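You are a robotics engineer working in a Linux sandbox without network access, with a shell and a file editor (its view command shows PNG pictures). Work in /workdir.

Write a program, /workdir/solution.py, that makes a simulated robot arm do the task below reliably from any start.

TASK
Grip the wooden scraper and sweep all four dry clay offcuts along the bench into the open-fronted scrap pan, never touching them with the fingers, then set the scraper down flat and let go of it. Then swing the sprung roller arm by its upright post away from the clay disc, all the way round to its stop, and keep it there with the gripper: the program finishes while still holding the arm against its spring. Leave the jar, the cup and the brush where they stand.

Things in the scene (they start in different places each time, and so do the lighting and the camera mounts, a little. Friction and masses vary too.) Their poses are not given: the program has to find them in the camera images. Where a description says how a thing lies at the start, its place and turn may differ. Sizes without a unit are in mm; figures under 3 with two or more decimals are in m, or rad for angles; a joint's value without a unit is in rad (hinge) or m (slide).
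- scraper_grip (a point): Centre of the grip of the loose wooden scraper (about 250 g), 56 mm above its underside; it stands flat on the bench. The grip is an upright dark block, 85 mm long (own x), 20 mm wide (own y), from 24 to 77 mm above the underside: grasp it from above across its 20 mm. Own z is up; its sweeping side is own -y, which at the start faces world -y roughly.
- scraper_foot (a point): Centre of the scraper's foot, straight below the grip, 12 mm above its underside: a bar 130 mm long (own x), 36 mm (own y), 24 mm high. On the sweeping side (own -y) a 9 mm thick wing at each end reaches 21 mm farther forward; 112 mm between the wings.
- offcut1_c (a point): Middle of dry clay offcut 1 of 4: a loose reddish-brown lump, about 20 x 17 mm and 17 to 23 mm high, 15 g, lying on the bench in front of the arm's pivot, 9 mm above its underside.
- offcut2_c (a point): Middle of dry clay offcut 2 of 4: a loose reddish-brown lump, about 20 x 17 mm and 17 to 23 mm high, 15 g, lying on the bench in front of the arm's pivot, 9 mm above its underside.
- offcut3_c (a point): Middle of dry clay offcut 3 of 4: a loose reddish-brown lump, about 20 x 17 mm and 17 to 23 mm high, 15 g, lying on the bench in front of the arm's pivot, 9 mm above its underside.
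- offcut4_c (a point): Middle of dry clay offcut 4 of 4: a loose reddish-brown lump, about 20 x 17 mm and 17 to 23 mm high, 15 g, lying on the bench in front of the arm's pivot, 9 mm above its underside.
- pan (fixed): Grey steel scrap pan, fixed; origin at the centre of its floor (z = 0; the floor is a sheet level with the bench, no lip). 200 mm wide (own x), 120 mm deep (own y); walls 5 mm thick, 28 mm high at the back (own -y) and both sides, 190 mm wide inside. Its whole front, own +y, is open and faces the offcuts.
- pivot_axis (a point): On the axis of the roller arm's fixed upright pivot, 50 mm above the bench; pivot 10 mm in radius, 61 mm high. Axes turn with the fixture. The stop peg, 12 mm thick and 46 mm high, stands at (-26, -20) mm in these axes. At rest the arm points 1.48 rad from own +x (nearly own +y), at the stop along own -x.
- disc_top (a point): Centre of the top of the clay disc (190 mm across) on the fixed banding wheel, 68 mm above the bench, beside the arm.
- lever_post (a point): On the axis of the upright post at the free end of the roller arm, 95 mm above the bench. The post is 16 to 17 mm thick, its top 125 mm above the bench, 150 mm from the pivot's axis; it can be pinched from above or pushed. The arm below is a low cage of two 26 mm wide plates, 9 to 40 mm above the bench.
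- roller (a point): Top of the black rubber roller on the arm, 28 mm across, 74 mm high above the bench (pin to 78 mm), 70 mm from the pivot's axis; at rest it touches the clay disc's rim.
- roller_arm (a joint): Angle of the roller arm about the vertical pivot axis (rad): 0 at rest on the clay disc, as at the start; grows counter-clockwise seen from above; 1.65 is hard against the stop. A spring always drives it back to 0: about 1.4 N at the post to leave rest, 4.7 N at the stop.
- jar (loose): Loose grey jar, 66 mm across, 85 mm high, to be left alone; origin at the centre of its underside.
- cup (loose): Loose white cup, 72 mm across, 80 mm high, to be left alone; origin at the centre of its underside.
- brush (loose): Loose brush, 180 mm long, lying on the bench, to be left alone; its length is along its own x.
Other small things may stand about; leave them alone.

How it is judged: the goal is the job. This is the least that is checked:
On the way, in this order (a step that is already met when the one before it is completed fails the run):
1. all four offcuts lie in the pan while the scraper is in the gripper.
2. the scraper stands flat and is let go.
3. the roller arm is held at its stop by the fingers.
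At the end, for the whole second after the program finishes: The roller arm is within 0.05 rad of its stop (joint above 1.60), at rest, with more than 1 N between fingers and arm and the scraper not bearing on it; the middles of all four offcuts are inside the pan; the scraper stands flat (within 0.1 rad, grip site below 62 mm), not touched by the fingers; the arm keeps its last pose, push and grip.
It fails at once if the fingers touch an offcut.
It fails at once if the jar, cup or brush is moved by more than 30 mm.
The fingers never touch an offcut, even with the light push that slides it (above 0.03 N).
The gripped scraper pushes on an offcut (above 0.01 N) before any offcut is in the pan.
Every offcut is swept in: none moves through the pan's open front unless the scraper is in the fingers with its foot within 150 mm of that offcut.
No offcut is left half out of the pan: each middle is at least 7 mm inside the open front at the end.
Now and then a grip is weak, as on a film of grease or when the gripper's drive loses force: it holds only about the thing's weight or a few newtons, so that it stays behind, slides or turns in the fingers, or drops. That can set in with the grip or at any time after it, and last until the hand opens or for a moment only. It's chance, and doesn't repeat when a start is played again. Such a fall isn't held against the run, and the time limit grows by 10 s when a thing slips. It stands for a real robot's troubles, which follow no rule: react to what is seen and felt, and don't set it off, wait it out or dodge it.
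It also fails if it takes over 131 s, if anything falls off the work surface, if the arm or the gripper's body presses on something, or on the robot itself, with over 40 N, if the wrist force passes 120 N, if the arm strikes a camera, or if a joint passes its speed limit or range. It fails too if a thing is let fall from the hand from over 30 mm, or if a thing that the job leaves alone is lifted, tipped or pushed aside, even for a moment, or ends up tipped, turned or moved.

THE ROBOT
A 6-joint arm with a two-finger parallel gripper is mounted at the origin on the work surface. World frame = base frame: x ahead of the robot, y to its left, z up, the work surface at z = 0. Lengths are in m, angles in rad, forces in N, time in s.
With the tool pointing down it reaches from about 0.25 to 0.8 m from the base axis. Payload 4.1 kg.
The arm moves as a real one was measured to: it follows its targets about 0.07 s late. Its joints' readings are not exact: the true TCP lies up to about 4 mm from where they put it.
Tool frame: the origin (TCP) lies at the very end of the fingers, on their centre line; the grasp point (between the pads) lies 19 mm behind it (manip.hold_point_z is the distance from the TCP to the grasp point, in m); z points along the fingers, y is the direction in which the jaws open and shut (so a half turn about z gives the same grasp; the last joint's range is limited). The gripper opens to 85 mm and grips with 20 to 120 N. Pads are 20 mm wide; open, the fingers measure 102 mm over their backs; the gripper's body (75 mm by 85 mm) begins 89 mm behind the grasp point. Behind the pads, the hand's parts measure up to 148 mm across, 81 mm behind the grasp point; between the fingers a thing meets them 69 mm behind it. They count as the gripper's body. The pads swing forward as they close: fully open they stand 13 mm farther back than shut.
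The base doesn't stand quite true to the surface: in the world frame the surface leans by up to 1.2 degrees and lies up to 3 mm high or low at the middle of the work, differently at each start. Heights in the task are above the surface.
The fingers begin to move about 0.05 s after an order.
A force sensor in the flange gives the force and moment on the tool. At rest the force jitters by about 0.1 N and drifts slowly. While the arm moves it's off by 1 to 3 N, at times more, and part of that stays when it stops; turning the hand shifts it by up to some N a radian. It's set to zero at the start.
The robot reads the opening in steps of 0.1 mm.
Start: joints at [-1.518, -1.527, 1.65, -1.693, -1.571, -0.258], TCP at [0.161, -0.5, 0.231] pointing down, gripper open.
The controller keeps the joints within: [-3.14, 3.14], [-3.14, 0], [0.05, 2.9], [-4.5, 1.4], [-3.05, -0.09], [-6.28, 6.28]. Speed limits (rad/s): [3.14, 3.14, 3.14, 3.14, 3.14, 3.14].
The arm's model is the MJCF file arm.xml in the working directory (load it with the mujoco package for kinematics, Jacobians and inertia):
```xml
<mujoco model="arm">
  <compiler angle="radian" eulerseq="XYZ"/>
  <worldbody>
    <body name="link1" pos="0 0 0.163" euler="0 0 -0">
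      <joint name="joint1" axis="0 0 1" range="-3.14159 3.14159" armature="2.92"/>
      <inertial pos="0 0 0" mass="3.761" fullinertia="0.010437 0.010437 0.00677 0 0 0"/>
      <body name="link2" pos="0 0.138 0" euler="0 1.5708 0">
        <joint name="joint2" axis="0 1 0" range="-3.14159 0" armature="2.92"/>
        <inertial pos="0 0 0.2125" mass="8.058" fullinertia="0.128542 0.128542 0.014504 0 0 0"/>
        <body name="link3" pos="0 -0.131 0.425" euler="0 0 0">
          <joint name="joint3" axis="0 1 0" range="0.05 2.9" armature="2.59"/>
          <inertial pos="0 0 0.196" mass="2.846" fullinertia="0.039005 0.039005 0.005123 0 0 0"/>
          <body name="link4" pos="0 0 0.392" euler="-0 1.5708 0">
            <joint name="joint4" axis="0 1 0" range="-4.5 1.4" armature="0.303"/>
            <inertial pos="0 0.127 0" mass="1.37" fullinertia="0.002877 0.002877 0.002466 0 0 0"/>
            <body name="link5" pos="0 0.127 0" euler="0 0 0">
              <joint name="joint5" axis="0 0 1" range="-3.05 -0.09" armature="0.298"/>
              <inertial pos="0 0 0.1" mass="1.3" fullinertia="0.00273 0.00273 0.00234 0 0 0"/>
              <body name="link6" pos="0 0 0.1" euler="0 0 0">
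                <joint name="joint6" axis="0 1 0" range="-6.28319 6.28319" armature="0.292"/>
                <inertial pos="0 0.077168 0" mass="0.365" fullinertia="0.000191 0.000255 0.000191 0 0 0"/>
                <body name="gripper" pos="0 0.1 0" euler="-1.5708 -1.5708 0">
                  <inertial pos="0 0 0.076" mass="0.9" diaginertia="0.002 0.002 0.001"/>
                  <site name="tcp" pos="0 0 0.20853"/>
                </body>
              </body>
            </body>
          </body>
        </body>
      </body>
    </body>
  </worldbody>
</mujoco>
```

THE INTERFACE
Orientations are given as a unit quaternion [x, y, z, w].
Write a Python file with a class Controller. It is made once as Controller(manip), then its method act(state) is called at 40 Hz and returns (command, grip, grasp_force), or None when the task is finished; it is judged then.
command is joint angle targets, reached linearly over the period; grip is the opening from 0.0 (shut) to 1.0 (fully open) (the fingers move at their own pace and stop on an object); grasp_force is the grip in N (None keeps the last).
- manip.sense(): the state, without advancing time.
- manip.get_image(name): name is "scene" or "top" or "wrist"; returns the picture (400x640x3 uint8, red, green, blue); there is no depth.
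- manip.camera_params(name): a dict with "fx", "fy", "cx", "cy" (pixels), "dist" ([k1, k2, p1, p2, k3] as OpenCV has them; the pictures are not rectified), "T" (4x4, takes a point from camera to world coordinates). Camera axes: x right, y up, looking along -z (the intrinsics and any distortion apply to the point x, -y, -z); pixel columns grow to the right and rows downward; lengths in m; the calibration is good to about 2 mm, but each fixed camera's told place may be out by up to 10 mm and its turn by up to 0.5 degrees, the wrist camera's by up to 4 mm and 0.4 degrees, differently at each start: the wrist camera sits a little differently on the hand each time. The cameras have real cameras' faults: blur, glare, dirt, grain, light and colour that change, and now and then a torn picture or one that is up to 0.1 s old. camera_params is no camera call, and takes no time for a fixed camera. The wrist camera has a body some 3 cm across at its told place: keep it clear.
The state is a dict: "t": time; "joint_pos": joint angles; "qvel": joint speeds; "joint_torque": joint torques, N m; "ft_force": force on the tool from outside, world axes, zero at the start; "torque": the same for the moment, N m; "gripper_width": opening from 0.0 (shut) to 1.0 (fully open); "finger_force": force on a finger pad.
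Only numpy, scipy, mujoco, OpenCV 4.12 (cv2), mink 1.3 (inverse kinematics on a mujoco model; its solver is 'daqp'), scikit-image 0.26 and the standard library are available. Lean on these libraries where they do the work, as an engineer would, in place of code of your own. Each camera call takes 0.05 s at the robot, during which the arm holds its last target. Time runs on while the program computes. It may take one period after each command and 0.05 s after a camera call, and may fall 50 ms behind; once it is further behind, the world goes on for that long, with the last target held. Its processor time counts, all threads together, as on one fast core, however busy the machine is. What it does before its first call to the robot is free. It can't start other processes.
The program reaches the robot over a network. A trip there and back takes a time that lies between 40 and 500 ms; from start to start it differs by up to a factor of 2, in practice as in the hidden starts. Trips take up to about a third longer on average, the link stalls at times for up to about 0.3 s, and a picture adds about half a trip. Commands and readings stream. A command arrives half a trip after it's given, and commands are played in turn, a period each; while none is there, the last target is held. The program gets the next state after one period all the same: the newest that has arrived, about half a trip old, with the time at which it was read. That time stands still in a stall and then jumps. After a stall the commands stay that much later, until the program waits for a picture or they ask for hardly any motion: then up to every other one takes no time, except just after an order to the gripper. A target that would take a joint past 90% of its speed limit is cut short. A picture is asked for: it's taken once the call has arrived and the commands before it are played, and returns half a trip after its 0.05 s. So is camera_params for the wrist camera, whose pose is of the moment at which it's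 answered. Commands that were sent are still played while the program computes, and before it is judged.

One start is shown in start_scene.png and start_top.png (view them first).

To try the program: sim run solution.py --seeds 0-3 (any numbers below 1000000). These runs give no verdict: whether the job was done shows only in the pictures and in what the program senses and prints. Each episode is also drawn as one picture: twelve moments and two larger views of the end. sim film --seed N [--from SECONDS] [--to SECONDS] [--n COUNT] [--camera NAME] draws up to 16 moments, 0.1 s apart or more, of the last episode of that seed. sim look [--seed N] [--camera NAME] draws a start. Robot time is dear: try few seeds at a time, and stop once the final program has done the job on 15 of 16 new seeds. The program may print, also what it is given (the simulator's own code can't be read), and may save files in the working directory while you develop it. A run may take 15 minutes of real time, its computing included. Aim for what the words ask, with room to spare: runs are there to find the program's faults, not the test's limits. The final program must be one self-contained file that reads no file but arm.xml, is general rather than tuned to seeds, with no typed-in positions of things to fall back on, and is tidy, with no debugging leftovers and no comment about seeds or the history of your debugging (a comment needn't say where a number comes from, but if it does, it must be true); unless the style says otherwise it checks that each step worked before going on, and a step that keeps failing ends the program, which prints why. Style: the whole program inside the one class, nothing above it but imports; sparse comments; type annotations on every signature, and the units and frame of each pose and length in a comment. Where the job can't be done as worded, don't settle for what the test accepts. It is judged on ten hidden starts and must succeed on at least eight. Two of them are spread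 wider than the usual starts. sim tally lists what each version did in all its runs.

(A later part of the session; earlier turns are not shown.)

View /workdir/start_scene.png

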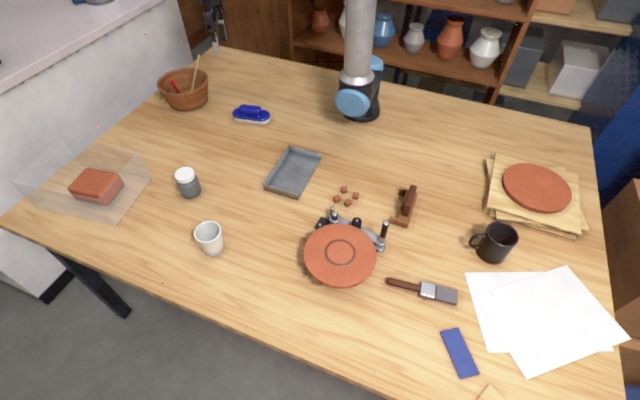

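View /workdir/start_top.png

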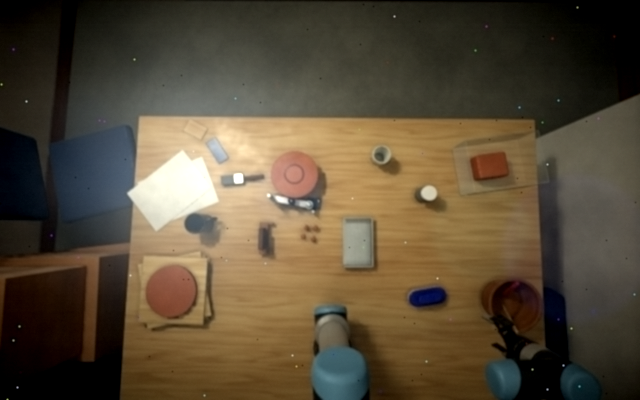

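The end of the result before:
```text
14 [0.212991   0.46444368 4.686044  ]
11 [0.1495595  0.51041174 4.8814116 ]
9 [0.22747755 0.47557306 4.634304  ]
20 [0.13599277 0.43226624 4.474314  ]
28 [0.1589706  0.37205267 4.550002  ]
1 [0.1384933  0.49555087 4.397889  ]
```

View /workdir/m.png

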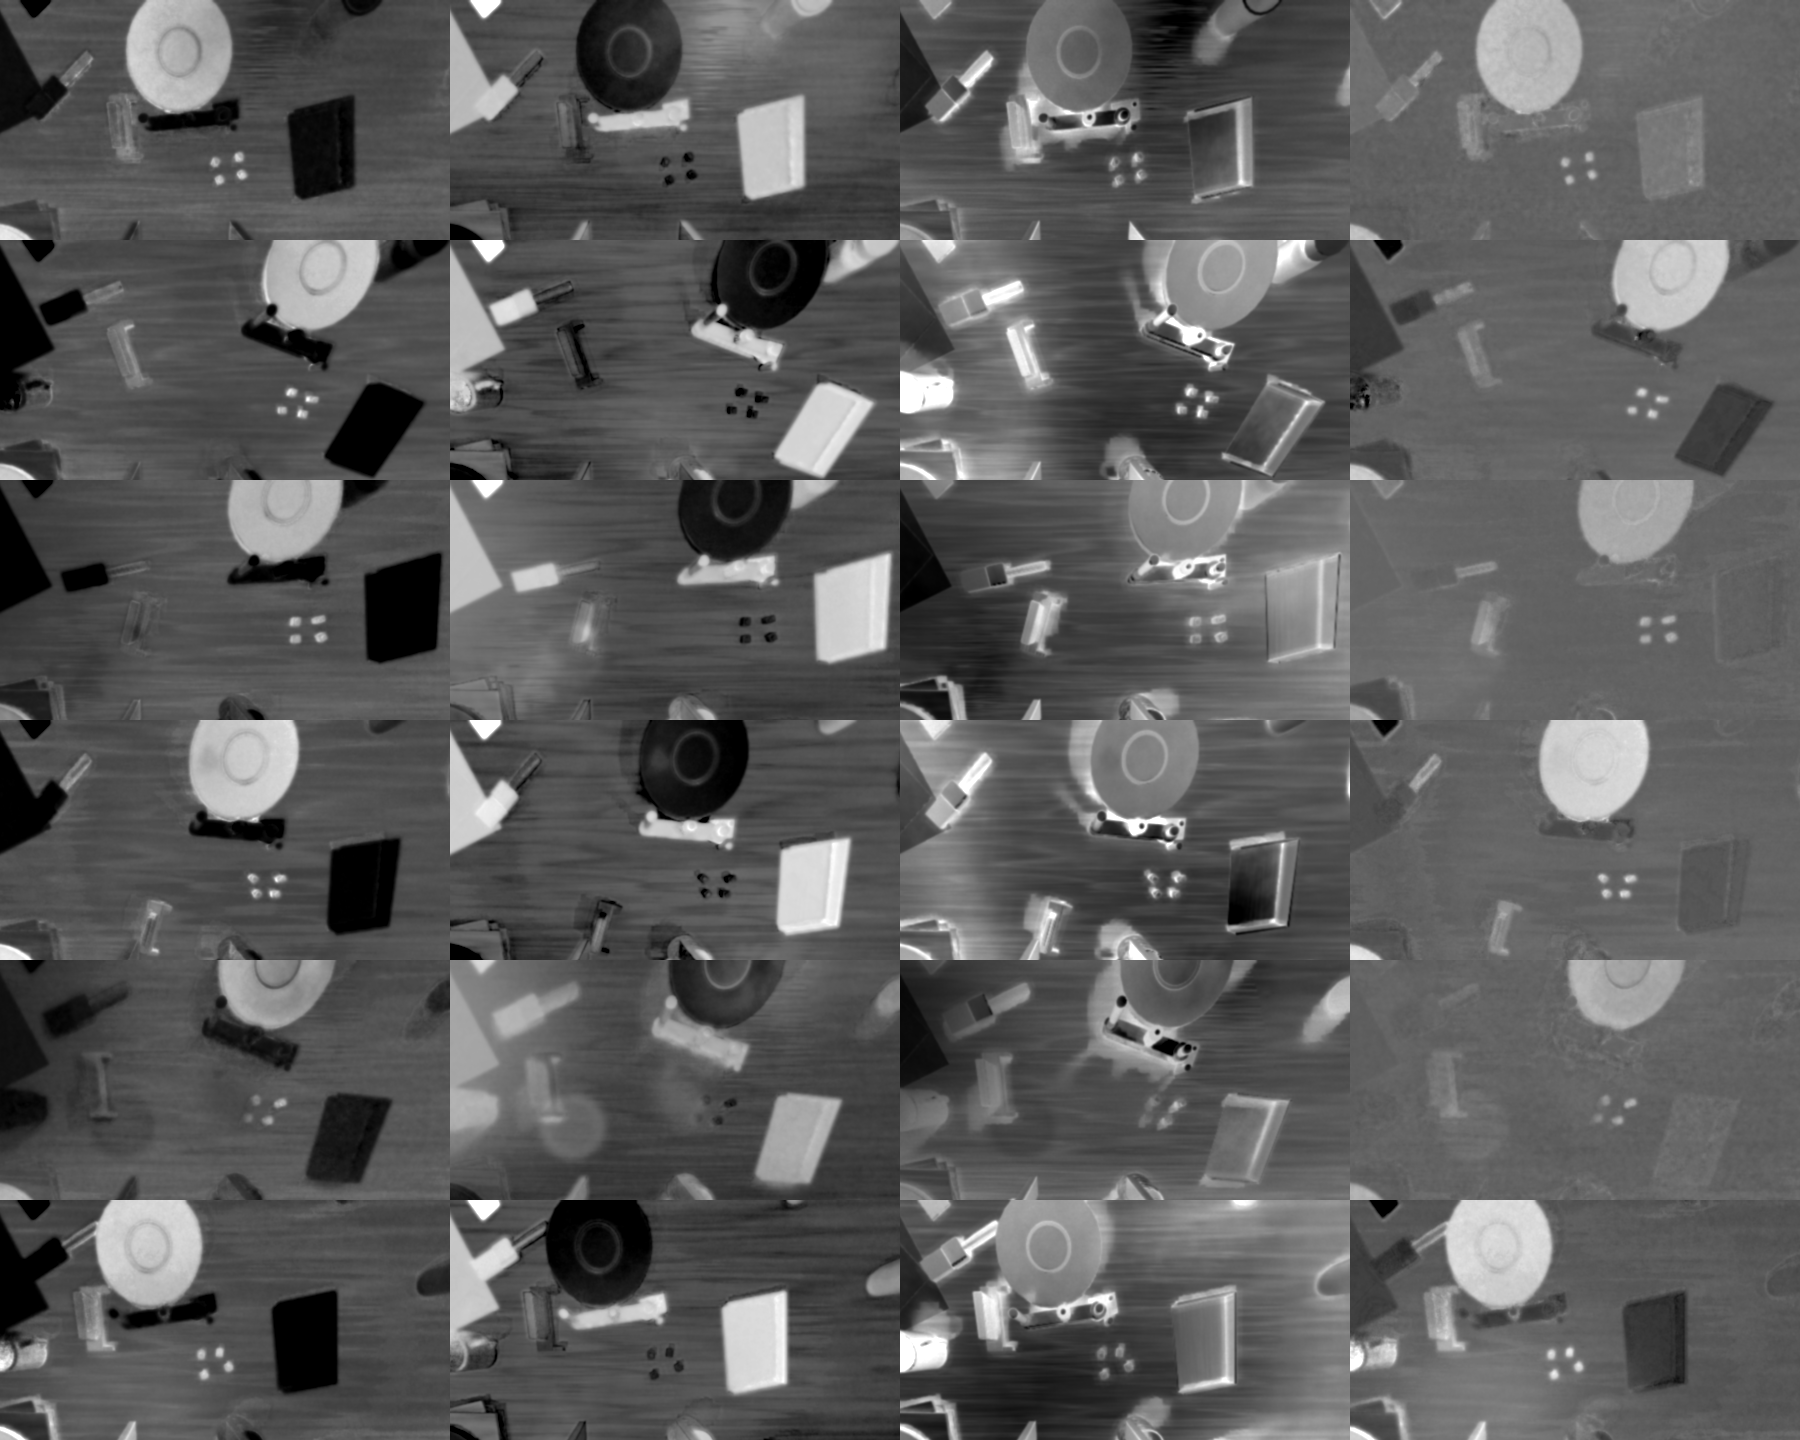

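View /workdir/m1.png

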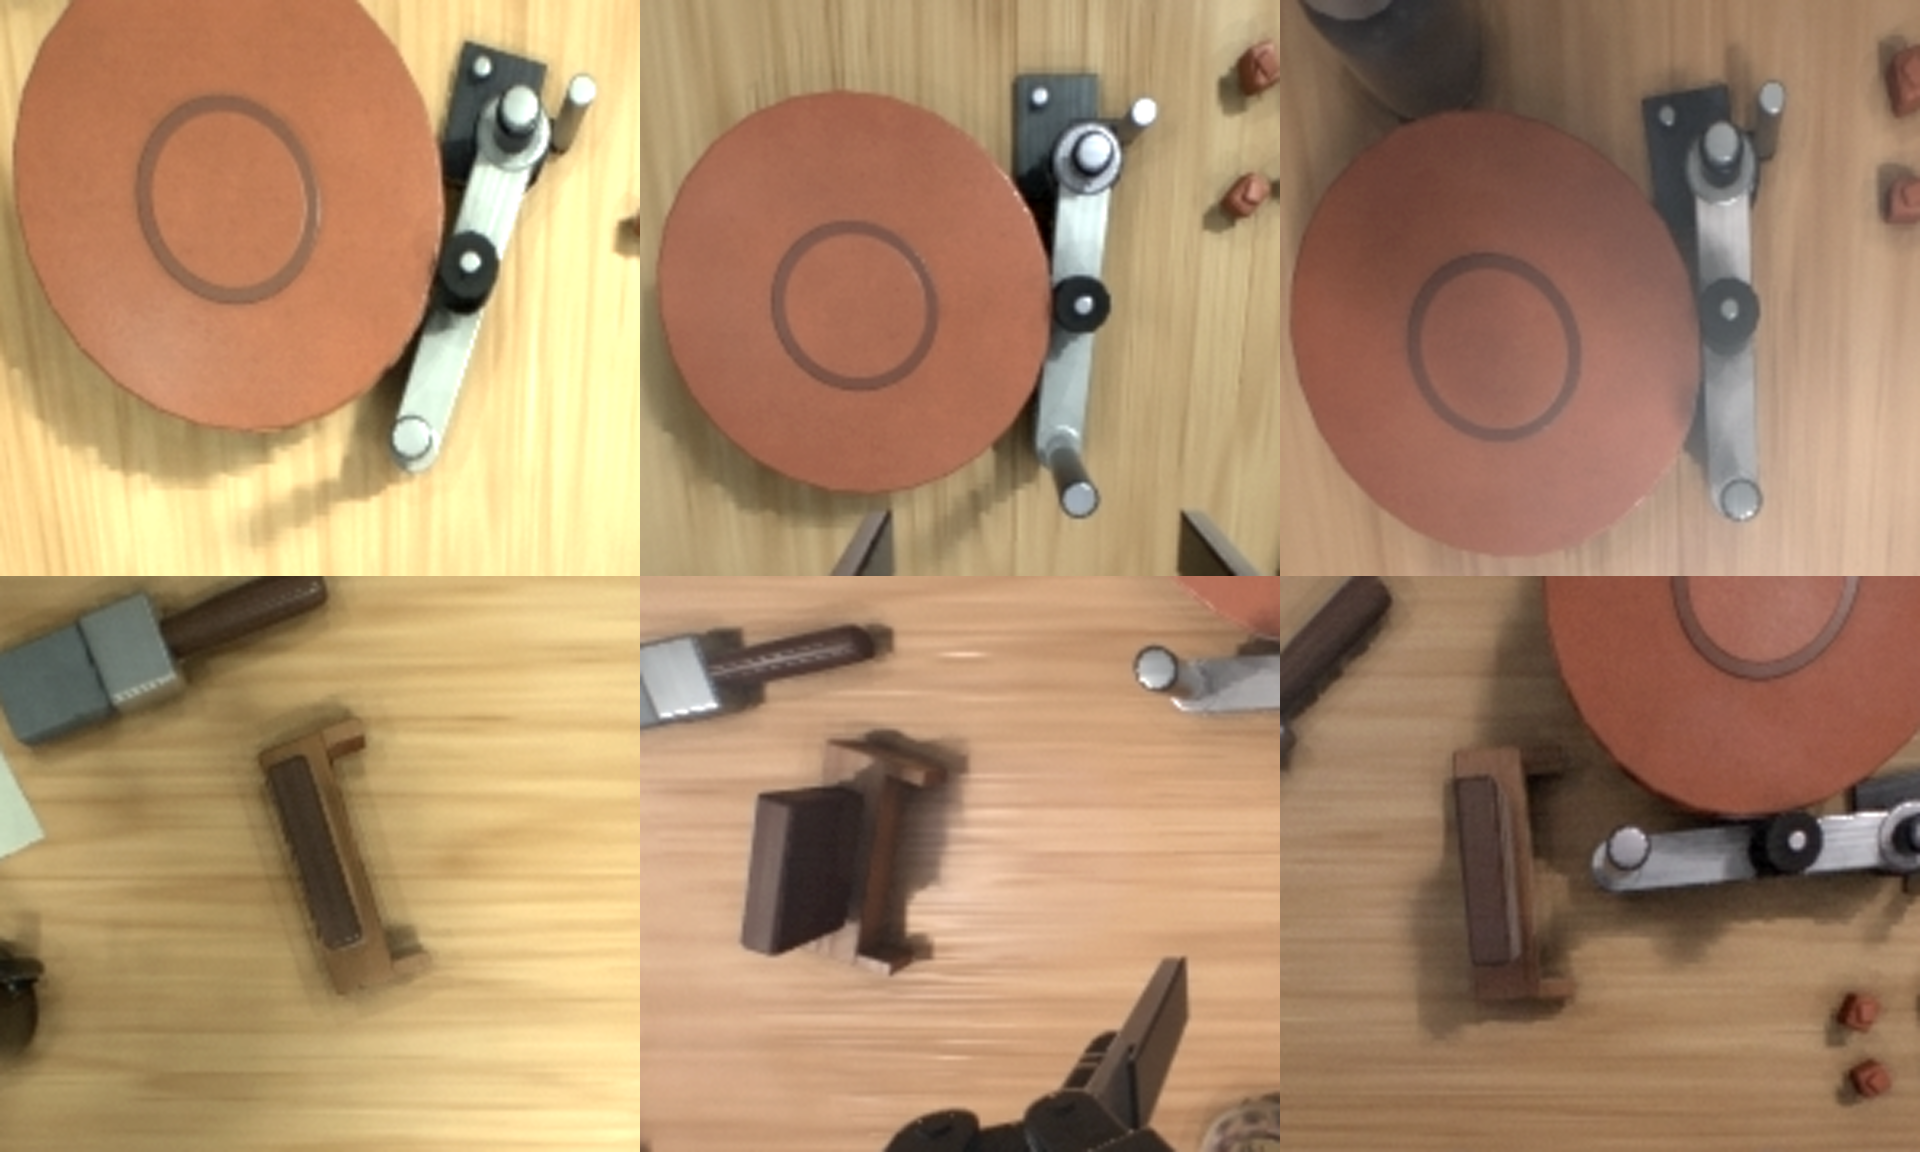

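```bash
cd /workdir; cat > part_head.py <<'E'
from collections.abc import Callable, Generator
from itertools import combinations
from types import SimpleNamespace
from typing import Any

import cv2
import mink
import mujoco
import numpy as np
from scipy.ndimage import distance_transform_edt, gaussian_filter1d, map_coordinates
from scipy.optimize import least_squares
from scipy.spatial.transform import Rotation


class Controller:
    """Sweeps the offcuts into the pan, parks the scraper and holds the roller arm at its stop.

    Units are m, rad, N and s. The bench frame is the world frame leant and raised so that the bench is z = 0.
    A "place" is (x, y, yaw) in the bench frame. A "hand pose" is the TCP's (x, y, z, yaw) in the bench frame,
    fingers down, yaw being the direction of tool x.
    """

    Steps = Generator[tuple, None, Any]

    class Failure(Exception):
        """A step did not work."""

    PERIOD = 0.025  # s

    # Hand poses from which the whole work area is in view.
    SURVEY = ((0.46, -0.14, 0.32, 0.0), (0.46, 0.20, 0.32, 0.0))
    # TCP heights above the bench, m.
    TRAVEL_Z = 0.19
    GRASP_Z = 0.042
    PINCH_Z = 0.095
    # Gaps under the held scraper, m.
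    CARRY_GAP = 0.010
    SWEEP_GAP = 0.003

    # Hand, m in the tool frame.
    STROKE = 0.085
    LINKS_HALF = (0.018, 0.068)  # x, y extent of the finger links at the height of the post's top
    # Wrist picture, px: the part that the hand hides.
    HAND_OUTLINE = ((90, 400), (100, 362), (200, 258), (245, 250), (280, 210), (298, 212), (296, 250), (284, 278),
                    (386, 278), (370, 250), (368, 212), (388, 210), (424, 250), (470, 258), (625, 370), (630, 400))

    # Scraper, m in its own frame (origin under the grip's centre).
    FOOT = ((-0.065, -0.039), (-0.056, -0.039), (-0.056, -0.018), (0.056, -0.018), (0.056, -0.039), (0.065, -0.039),
            (0.065, 0.018), (-0.065, 0.018))
    FOOT_FACE = 0.018
    WING_TIP = 0.039
    WING_INNER = 0.056
    GRIP_WIDTH = 0.020
    OFFCUT_RADIUS = 0.012

    # Pan, m in its own frame.
    PAN_HALF = (0.100, 0.060)
    SWEEP_DEPTH = 0.040  # of the foot's face inside the open front

    # Roller arm, m in the lever frame: origin on the pivot, x along the arm at rest.
    POST_REACH = 0.150
    POST_WIDTH = 0.0165
    ROLLER = (0.070, 0.0)
    PEG = (-0.0223, 0.0241)
    DISC = (0.070, -0.109)
    DISC_RADIUS = 0.095
    STOP_ANGLE = 1.65  # rad from rest

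    # Map of the bench, m in the bench frame: rows run along x, columns along y.
    MAP_ORIGIN = np.array([0.15, -0.55])
    MAP_SHAPE = (400, 560)
    CELL = 0.002

    # Weights of the picture's (red, grey, dark) features that tell each material from its surroundings.
    CLAY = (4.0, 0.0, 0.0)
    STEEL = (0.0, 1.0, 0.0)
    FOOT_WOOD = (7.0, 0.0, 0.3)
    DARK = (0.0, 0.0, 1.5)
    SHINY = (0.0, 0.0, -1.5)

E
cat > part_geo.py <<'E'
    # ---- Geometry ----

    @staticmethod
    def _rigid(shift: Any, turn: Any) -> np.ndarray:
        """4x4 transform from a shift (m) and a rotation vector (rad)."""
        transform = np.eye(4)
        transform[:3, :3] = Rotation.from_rotvec(turn).as_matrix()
        transform[:3, 3] = shift
        return transform

    @staticmethod
    def _put(place: Any, points: Any) -> np.ndarray:
        """Points (x, y in m) from the frame of a place to the bench frame."""
        c, s = np.cos(place[2]), np.sin(place[2])
        return np.asarray(points) @ np.array([[c, s], [-s, c]]) + place[:2]

    @staticmethod
    def _local(place: Any, points: Any) -> np.ndarray:
        """Points (x, y in m) from the bench frame to the frame of a place."""
        c, s = np.cos(place[2]), np.sin(place[2])
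        return (np.asarray(points) - place[:2]) @ np.array([[c, -s], [s, c]])

    @staticmethod
    def _box(half_x: float, half_y: float, centre: Any = (0.0, 0.0)) -> np.ndarray:
        """Counter-clockwise corners (m) of a rectangle."""
        return np.array([[-1, -1], [1, -1], [1, 1], [-1, 1]]) * (half_x, half_y) + centre

    @staticmethod
    def _circle(radius: float, centre: Any = (0.0, 0.0), count: int = 16) -> np.ndarray:
        """Counter-clockwise points (m) on a circle."""
        angle = np.linspace(0, 2 * np.pi, count, endpoint=False)
        return radius * np.c_[np.cos(angle), np.sin(angle)] + centre

    @staticmethod
    def _edges(corners: Any, low: float, high: float, tone: tuple, closed: bool = True) -> np.ndarray:
        """Samples round an upright prism: rows of x, y (m, own frame), outward normal, heights (m) and tone."""
        corners = np.asarray(corners)
        rows = []
        for a, b in zip(corners if closed else corners[:-1], np.roll(corners, -1, axis=0)):
            length = np.linalg.norm(b - a)
            count = max(1, round(length / 0.007))
            normal = np.array([b[1] - a[1], a[0] - b[0]]) / length
            rows += [[*(a + (b - a) * (i + 0.5) / count), *normal, low, high, *tone] for i in range(count)]
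        return np.array(rows)

    def _build_models(self) -> dict[str, np.ndarray]:
        """Edge samples of each thing; all lengths in m in the thing's own frame."""
        post = (self.POST_REACH, 0.0)
        pan = self._box(*self.PAN_HALF)
        parts = {
            "scraper": [self._edges(self.FOOT, 0.0, 0.024, self.FOOT_WOOD),
                        self._edges(self._box(0.0425, 0.010), 0.024, 0.077, self.DARK)],
            "pan": [self._edges(pan[[3, 0, 1, 2]], 0.0, 0.028, self.STEEL, closed=False),
                    self._edges(pan[2:] * (0.8, 1.0), 0.0, 0.0, self.STEEL, closed=False)],
            "disc": [self._edges(self._circle(self.DISC_RADIUS, count=48), 0.060, 0.068, self.CLAY)],
            "lever": [self._edges(((0.145, 0.013), (0.025, 0.013)), 0.009, 0.040, self.STEEL, closed=False),
                      self._edges(self._circle(0.014, self.ROLLER), 0.045, 0.074, self.DARK),
                      self._edges(self._circle(0.004, self.ROLLER, 8), 0.078, 0.078, self.SHINY),
                      self._edges(self._circle(0.007, post), 0.125, 0.125, self.SHINY),
                      self._edges(self._circle(0.008), 0.061, 0.061, self.SHINY),
                      self._edges(self._circle(0.005, self.PEG, 8), 0.046, 0.046, self.SHINY)],
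        }
        return {name: np.vstack(edges) for name, edges in parts.items()}

    def _cells(self, points: np.ndarray) -> np.ndarray:
        """Map (row, column) of points (x, y in m, bench frame)."""
        return (points - self.MAP_ORIGIN) / self.CELL

    def _region(self, points: np.ndarray) -> np.ndarray:
        """Map mask of a polygon (m, bench frame)."""
        polygon = np.round(self._cells(points)[:, ::-1]).astype(np.int32)
        return cv2.fillPoly(np.zeros(self.MAP_SHAPE, np.uint8), [polygon], 1).astype(bool)

E
cat > part_vis.py <<'E'
    # ---- Vision ----

    def _view(self, picture: np.ndarray, tool: np.ndarray) -> SimpleNamespace:
        """Colour features of a wrist picture; tool is the 4x4 tool pose (m, world frame) it was taken from."""
        picture = cv2.undistort(picture, self.intrinsics, self.distortion)
        log = np.log(cv2.GaussianBlur(picture.astype(np.float32), (0, 0), 0.7) + 6)
        over_green, over_blue, light = log[..., 0] - log[..., 1], log[..., 0] - log[..., 2], log.mean(axis=2)
        seen = np.ones(light.shape, np.uint8)
        cv2.fillPoly(seen, [np.array(self.HAND_OUTLINE)], 0)
        wood = np.s_[20:240:3, 170:490:3]
        warmth = np.median(over_blue[wood])
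        red = over_green - over_blue * np.median(over_green[wood]) / warmth
        features = np.dstack([red, 1 - over_blue / warmth, np.median(light[wood]) - light]).astype(np.float32)
        return SimpleNamespace(features=features, seen=seen, tool=tool)

    def _frames(self, calibration: np.ndarray) -> tuple[np.ndarray, np.ndarray]:
        """Bench-to-world and camera-to-tool transforms (m) for a calibration.

        A calibration is the bench's rise (m) and lean (rad), then the camera's shift (m) and turn (rad) on the hand.
        """
        middle = np.array([self.SURVEY[0][0], 0.0, 0.0])  # m, world frame
        bench = self._rigid(middle + (0, 0, calibration[0]), (*calibration[1:3], 0)) @ self._rigid(-middle, (0, 0, 0))
        return bench, self.told_mount @ self._rigid(calibration[3:6], calibration[6:9])

    def _camera(self, view: SimpleNamespace, frames: tuple) -> tuple[np.ndarray, np.ndarray]:
        """A view's 3x4 projection from the bench frame to px, and its centre (m, bench frame)."""
        pose = np.linalg.inv(frames[0]) @ view.tool @ frames[1]
        return self.intrinsics @ np.diag([1.0, -1.0, -1.0]) @ np.linalg.inv(pose)[:3], pose[:3, 3]

    def _project(self, projection: np.ndarray, place: np.ndarray, points: np.ndarray) -> np.ndarray:
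        """Pixels of points (x, y, z in m) given in the frame of a place."""
        image = np.c_[self._put(place, points[:, :2]), points[:, 2]] @ projection[:, :3].T + projection[:, 3]
        return image[:, :2] / image[:, 2:]

    def _slice(self, views: list, height: float, tone: tuple) -> np.ndarray:
        """Map of how strongly all the views that see it show a tone at a height (m) above the bench."""
        cell_to_bench = np.array([[0, self.CELL, self.MAP_ORIGIN[0]], [self.CELL, 0, self.MAP_ORIGIN[1]],
                                  [0, 0, height], [0, 0, 1]])
        layers = []
        for view in views:
            homography = self._camera(view, self._frames(self.calibration))[0] @ cell_to_bench
            layer = np.where(view.seen, view.features @ np.float32(tone), np.float32(np.nan))
            layers.append(cv2.warpPerspective(layer, homography, self.MAP_SHAPE[::-1], borderValue=np.nan,
                                              flags=cv2.INTER_LINEAR | cv2.WARP_INVERSE_MAP))
        return np.clip(np.nan_to_num(np.fmin.reduce(layers)), -1, 1)

    def _search(self, views: list, parts: list, yaws: np.ndarray, where: np.ndarray | None = None) -> np.ndarray:
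        """The place at which parts (outline in m in own frame, height in m, tone) stand out most."""
        maps = [cv2.pyrDown(self._slice(views, height, tone)) for _, height, tone in parts]
        cell = 2 * self.CELL
        best, best_score = None, -np.inf
        for yaw in yaws:
            contrasts = []
            for (outline, _, _), layer in zip(parts, maps):
                polygon = self._put((0, 0, yaw), outline)[:, ::-1] / cell
                half = int(np.abs(polygon).max()) + 6
                inside = np.zeros((2 * half + 1,) * 2, np.float32)
                cv2.fillPoly(inside, [np.round((polygon + half) * 16).astype(np.int32)], 1.0, shift=4)
                around = cv2.dilate(inside, cv2.getStructuringElement(cv2.MORPH_ELLIPSE, (9, 9))) - inside
                contrasts.append(cv2.filter2D(layer, -1, inside / inside.sum() - around / around.sum()))
            score = np.prod(np.clip(contrasts, 0, None), axis=0)
            if where is not None:
                score *= where[::2, ::2]
            if score.max() > best_score:
                best_score = score.max()
                best = np.r_[self.MAP_ORIGIN + cell * np.array(np.unravel_index(score.argmax(), score.shape)), yaw]
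        return best

    def _search_scraper(self, views: list, where: np.ndarray | None = None) -> None:
        parts = [(self.FOOT, 0.016, self.FOOT_WOOD), (self._box(0.0425, 0.010), 0.066, self.DARK)]
        self.places["scraper"] = self._search(views, parts, np.arange(-1.2, 1.21, 0.08), where)

    def _search_fixtures(self, views: list) -> None:
        parts = [(self._circle(self.DISC_RADIUS, self.DISC, 32), 0.068, self.CLAY),
                 (self._box(0.085, 0.013, (0.075, 0.0)), 0.035, self.STEEL)]
        lever = self._search(views, parts, np.pi / 2 + np.arange(-0.9, 0.91, 0.04))
        near = self._region(self._circle(0.45, lever[:2]))
        pan = self._search(views, [(self._box(*self.PAN_HALF), 0.005, self.STEEL)], np.arange(-0.9, 0.91, 0.05), near)
        self.places.update(lever=lever, pan=pan, disc=np.r_[self._put(lever, self.DISC), 0.0])

    def _match_edges(self, view: SimpleNamespace, name: str, reach: float) -> SimpleNamespace:
        """Looks for a thing's silhouette within reach (px) of where its present place puts it."""
        model, place = self.models[name], self.places[name]
        projection, centre = self._camera(view, self._frames(self.calibration))
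        facing = np.sum((self._local(place, centre[:2]) - model[:, :2]) * model[:, 2:4], axis=1) > 0
        points = np.c_[model[:, :2], np.where(facing, model[:, 4], model[:, 5])]
        pixels = self._project(projection, place, points)
        along = self._project(projection, place, points + 1e-3 * model[:, [3, 2, 2]] * (-1, 1, 0)) - pixels
        normals = along[:, ::-1] * (-1, 1) / np.linalg.norm(along, axis=1, keepdims=True)
        offsets = np.arange(-reach - 1, reach + 1.01, 0.2)
        probes = (pixels[:, None] + offsets[:, None] * normals[:, None]).astype(np.float32)
        seen = cv2.remap(view.seen, probes, None, cv2.INTER_NEAREST).all(axis=1)
        profiles = np.einsum("ijk,ik->ij", cv2.remap(view.features, probes, None, cv2.INTER_LINEAR), model[:, 6:])
        drops = -gaussian_filter1d(profiles, 2.5, axis=1, order=1, mode="nearest") / 0.2
        peak = (drops * np.exp(-0.5 * (offsets / (1.5 * reach)) ** 2)).argmax(axis=1)
        strength = drops[np.arange(len(peak)), peak]
        found = seen & (strength > 0.04) & (np.abs(offsets[peak]) <= reach)
        return SimpleNamespace(view=view, name=name, seen=seen.sum(), points=points[found], normals=normals[found],
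                               pixels=(pixels + offsets[peak, None] * normals)[found],
                               weights=np.minimum(strength[found] / 0.15, 1.0))

    def _refine(self, views: list, names: list[str], calibrate: bool = False) -> dict[str, float]:
        """Fits things' places, and the calibration if asked, to their edges. Returns each one's share of edges met."""
        spread = np.array([0.003, 0.012, 0.012] + [0.003] * 3 + [0.005] * 3)  # m and rad, as in a calibration

        def residuals(unknown: np.ndarray) -> np.ndarray:
            calibration = unknown[-9:] if calibrate else self.calibration
            frames = self._frames(calibration)
            projections = {id(view): self._camera(view, frames)[0] for view in views}
            places = dict(zip(names, unknown[:3 * len(names)].reshape(-1, 3)))
            errors = [m.weights * np.sum(m.normals * (
                self._project(projections[id(m.view)], places[m.name], m.points) - m.pixels), axis=1) for m in matches]
            return np.concatenate(errors + [(unknown - start) * 10, calibration / spread])

        for reach in (5.0, 3.0, 2.0, 2.0):  # px
            matches = [self._match_edges(view, name, reach) for view in views for name in names]
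            start = np.concatenate([self.places[name] for name in names] + [self.calibration] * calibrate)
            fit = least_squares(residuals, start, loss="soft_l1", f_scale=0.5, x_scale=0.002, max_nfev=6).x
            self.places.update(zip(names, fit[:3 * len(names)].reshape(-1, 3)))
            if calibrate:
                self.calibration = fit[-9:]
        return {name: sum(m.weights.sum() for m in matches if m.name == name)
                / max(20, sum(m.seen for m in matches if m.name == name)) for name in names}

    def _find_offcuts(self, views: list) -> np.ndarray:
        """The middles (x, y in m, bench frame) of up to four clay lumps in and before the pan."""
        clay = self._slice(views, 0.013, (2.0, 0.0, 0.0))
        lumps = cv2.morphologyEx(cv2.GaussianBlur(clay, (0, 0), 2.0), cv2.MORPH_TOPHAT, np.ones((31, 31), np.uint8))
        lumps *= self._region(self._put(self.places["pan"], self._box(0.14, 0.19, (0.0, 0.13))))
        lumps[self._region(self._circle(self.DISC_RADIUS + 0.04, self.places["disc"][:2]))] = 0
        lumps[self._region(self._put(self.places["scraper"], self._box(0.075, 0.038, (0.0, -0.008))))] = 0
        least = max(0.1, 0.35 * lumps.max())
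        found = []
        while len(found) < 4 and lumps.max() > least:
            found.append(self.MAP_ORIGIN + self.CELL * np.array(np.unravel_index(lumps.argmax(), lumps.shape)))
            lumps[self._region(self._circle(0.015, found[-1]))] = 0
        return np.reshape(found, (-1, 2))

E
cat > off.py <<'E'
import numpy as np,cv2,pickle,sys,time
np.set_printoptions(precision=4,suppress=True,linewidth=200)
ns={}; exec(''.join(open(f'part_{p}.py').read() for p in ('head','geo','vis')),ns); C=ns['Controller']
def mk(c,mount):
    s=C(); s.intrinsics=np.array([[c['fx'],0,c['cx']],[0,c['fy'],c['cy']],[0,0,1]]); s.distortion=np.array(c['dist']); s.told_mount=mount
    s.calibration=np.zeros(9); s.places={}; s.models=s._build_models(); return s
def draw(s,v,im,name,half=60,k=3):
    m=s._match_edges(v,name,2.); P=s._camera(v,s._frames(s.calibration))[0]
    px=s._project(P,s.places[name],m.points); 
    c=s._project(P,s.places[name],np.array([[.06*(name=='lever'),0,.03]]))[0]
    M=np.array([[k,0,k*(half-c[0])],[0,k,k*(half-c[1])]]); o=cv2.warpAffine(cv2.convertScaleAbs(im[:,:,::-1].copy(),alpha=1.4),M,(2*half*k,)*2,flags=cv2.INTER_CUBIC)
    for p in px: cv2.circle(o,tuple(np.round(M@np.r_[p,1]).astype(int)),1,(0,255,0),-1)
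    return o
if __name__=='__main__':
  rows=[]
  for sd in [14,11,9,20,28,1]:
    L=pickle.load(open(f'data/s{sd}.pkl','rb')); s=mk(L[0][1],L[0][3]); t=time.process_time()
    V=[s._view(l[0],l[2]) for l in L]
    s._search_fixtures(V[:2]); s._search_scraper(V[:2]); p0=dict(s.places); t1=time.process_time()
    q=s._refine(V,list(s.models),True)
    print(sd,'t',t1-t,time.process_time()-t1,{k:round(v,2) for k,v in q.items()}); print(' cal',s.calibration*1000)
    for n in p0: print('  ',n,p0[n],s.places[n])
    lv=s.places['lever']; o=s._find_offcuts(V[3:])
    print('  disc in lever',s._local(lv,s.places['disc'][:2]),'offc',s._local(lv,o).ravel(),'\n  in pan',s._local(s.places['pan'],o).ravel(),'post in scraper',s._local(s.places['scraper'],s._put(lv,(.15,0))))
    rows.append(np.hstack([draw(s,V[i],L[i][0],n) for i,n in [(3,'lever'),(4,'lever'),(2,'scraper'),(1,'scraper'),(1,'pan')]]))
  cv2.imwrite('m.png',np.vstack(rows))
E
python off.py
```

View /workdir/m.png

```text
14 t 2.1666469850000003 4.567208594999999 {'scraper': np.float64(0.63), 'pan': np.float64(1.0), 'disc': np.float64(0.92), 'lever': np.float64(0.47)}
 cal [ -1.9967  -3.9207 -19.2447   0.6356   0.7483   4.086    0.9834   4.459   -1.4744]
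   lever [0.554  0.122  1.6308] [0.5584 0.1257 1.6497]
   pan [ 0.486 -0.13   0.25 ] [ 0.4916 -0.1262  0.2404]
   disc [0.6586 0.1984 0.    ] [ 0.6614  0.2009 -0.0056]
   scraper [0.534 0.326 0.08 ] [0.54   0.3269 0.0451]
  disc in lever [ 0.0668 -0.1086] offc [-0.0658  0.128  -0.0131  0.1358 -0.0592  0.0853 -0.0044  0.093 ] 
  in pan [-0.012   0.1844 -0.0113  0.2377  0.0311  0.1841  0.0323  0.2394] post in scraper [ 0.0043 -0.0519]
11 t 2.3101525889999994 4.519754898 {'scraper': np.float64(0.61), 'pan': np.float64(1.0), 'disc': np.float64(0.85), 'lever': np.float64(0.85)}
 cal [ -2.2792 -10.8675  -5.362   -1.3807   1.7799   6.8225   2.6991   4.3736  -2.8756]
   lever [ 0.57   -0.086   1.2708] [ 0.5721 -0.0881  1.2464]
   pan [ 0.394 -0.27  -0.35 ] [ 0.3964 -0.2604 -0.3594]
   disc [ 0.6948 -0.0513  0.    ] [ 0.7008 -0.047  -0.0106]
   scraper [0.554 0.306 0.48 ] [0.5637 0.318  0.4   ]
  disc in lever [ 0.0801 -0.1089] offc [-0.0477  0.1233 -0.0501  0.0867  0.0023  0.1317 -0.0014  0.0861] 
  in pan [-0.0177  0.1711  0.019   0.17   -0.0278  0.2207  0.0178  0.2187] post in scraper [-0.051 -0.265]
9 t 1.9370164219999992 5.041912590000003 {'scraper': np.float64(0.4), 'pan': np.float64(1.0), 'disc': np.float64(0.71), 'lever': np.float64(0.93)}
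 cal [ -0.7151 -19.5057  10.0529  -4.6713   3.5023   1.3815  -7.3806  -3.8588  -7.5804]
   lever [ 0.61   -0.07    1.7108] [ 0.606  -0.0682  1.6188]
   pan [ 0.526 -0.298  0.2  ] [ 0.5277 -0.2895  0.2575]
   disc [0.7082 0.0145 0.    ] [ 0.7102  0.0166 -0.0104]
   scraper [ 0.502  0.282 -0.32 ] [ 0.5069  0.2903 -0.2957]
  disc in lever [ 0.0796 -0.1081] offc [-0.0534  0.1348 -0.0433  0.0962  0.0088  0.0957  0.0027  0.1361] 
  in pan [-0.0108  0.1699  0.029   0.1718  0.0403  0.2226 -0.0004  0.2251] post in scraper [ 0.1488 -0.1728]
20 t 2.24764755 5.879541778 {'scraper': np.float64(0.86), 'pan': np.float64(1.0), 'disc': np.float64(0.93), 'lever': np.float64(0.95)}
 cal [ -2.0178 -23.2429 -21.2138  -1.1342  -1.12     1.3749   8.5741  -1.9579  -4.4661]
   lever [0.566  0.022  1.5108] [0.5689 0.012  1.4924]
   pan [ 0.446 -0.23   0.15 ] [ 0.4517 -0.2236  0.157 ]
   disc [0.679  0.0853 0.    ] [ 0.6835  0.0836 -0.0234]
   scraper [ 0.358  0.27  -0.24 ] [ 0.3559  0.2705 -0.2896]
  disc in lever [ 0.0804 -0.1085] offc [-0.0573  0.0907 -0.0081  0.1287  0.0066  0.0938 -0.052   0.1253] 
  in pan [0.051  0.1798 0.0256 0.2365 0.063  0.2427 0.0187 0.193 ] post in scraper [ 0.2466 -0.0402]
28 t 2.2269795369999983 4.765802401000002 {'scraper': np.float64(0.24), 'pan': np.float64(0.96), 'disc': np.float64(0.77), 'lever': np.float64(0.42)}
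 cal [ -2.0158  -5.485  -18.162    0.504   -0.5467   1.6539  -3.7379   1.7846  -4.5456]
   lever [0.602  0.01   1.1908] [0.6052 0.0108 1.2262]
   pan [ 0.418 -0.198 -0.05 ] [ 0.4178 -0.195  -0.1033]
   disc [0.7292 0.0346 0.    ] [0.7303 0.0354 0.0001]
   scraper [ 0.226 -0.346 -1.2  ] [ 0.2205 -0.351  -1.171 ]
  disc in lever [ 0.0654 -0.1094] offc [-0.0654  0.1266 -0.0745  0.0808 -0.0194  0.1346 -0.0204  0.096 ] 
  in pan [0.0266 0.1907 0.0689 0.171  0.0298 0.2373 0.0671 0.2271] post in scraper [-0.2938  0.5968]
1 t 2.0510037529999963 5.276176994000004 {'scraper': np.float64(0.73), 'pan': np.float64(1.0), 'disc': np.float64(0.85), 'lever': np.float64(0.49)}
 cal [-1.141  -1.0561  8.4662  3.6364  1.9449  2.2028  1.261   4.7807 -6.4212]
   lever [0.566  0.17   1.7108] [0.5708 0.1738 1.6979]
   pan [ 0.498 -0.086  0.2  ] [ 0.5027 -0.0885  0.1877]
   disc [0.6642 0.2545 0.    ] [ 0.6707  0.2509 -0.0132]
   scraper [0.554 0.386 0.08 ] [0.5587 0.3849 0.0081]
  disc in lever [ 0.0638 -0.1089] offc [-0.0226  0.1368 -0.0208  0.0882 -0.0807  0.1241 -0.061   0.0893] 
  in pan [-0.022   0.2306  0.0266  0.2295 -0.0128  0.1719  0.0231  0.1895] post in scraper [-0.0074 -0.0622]
```

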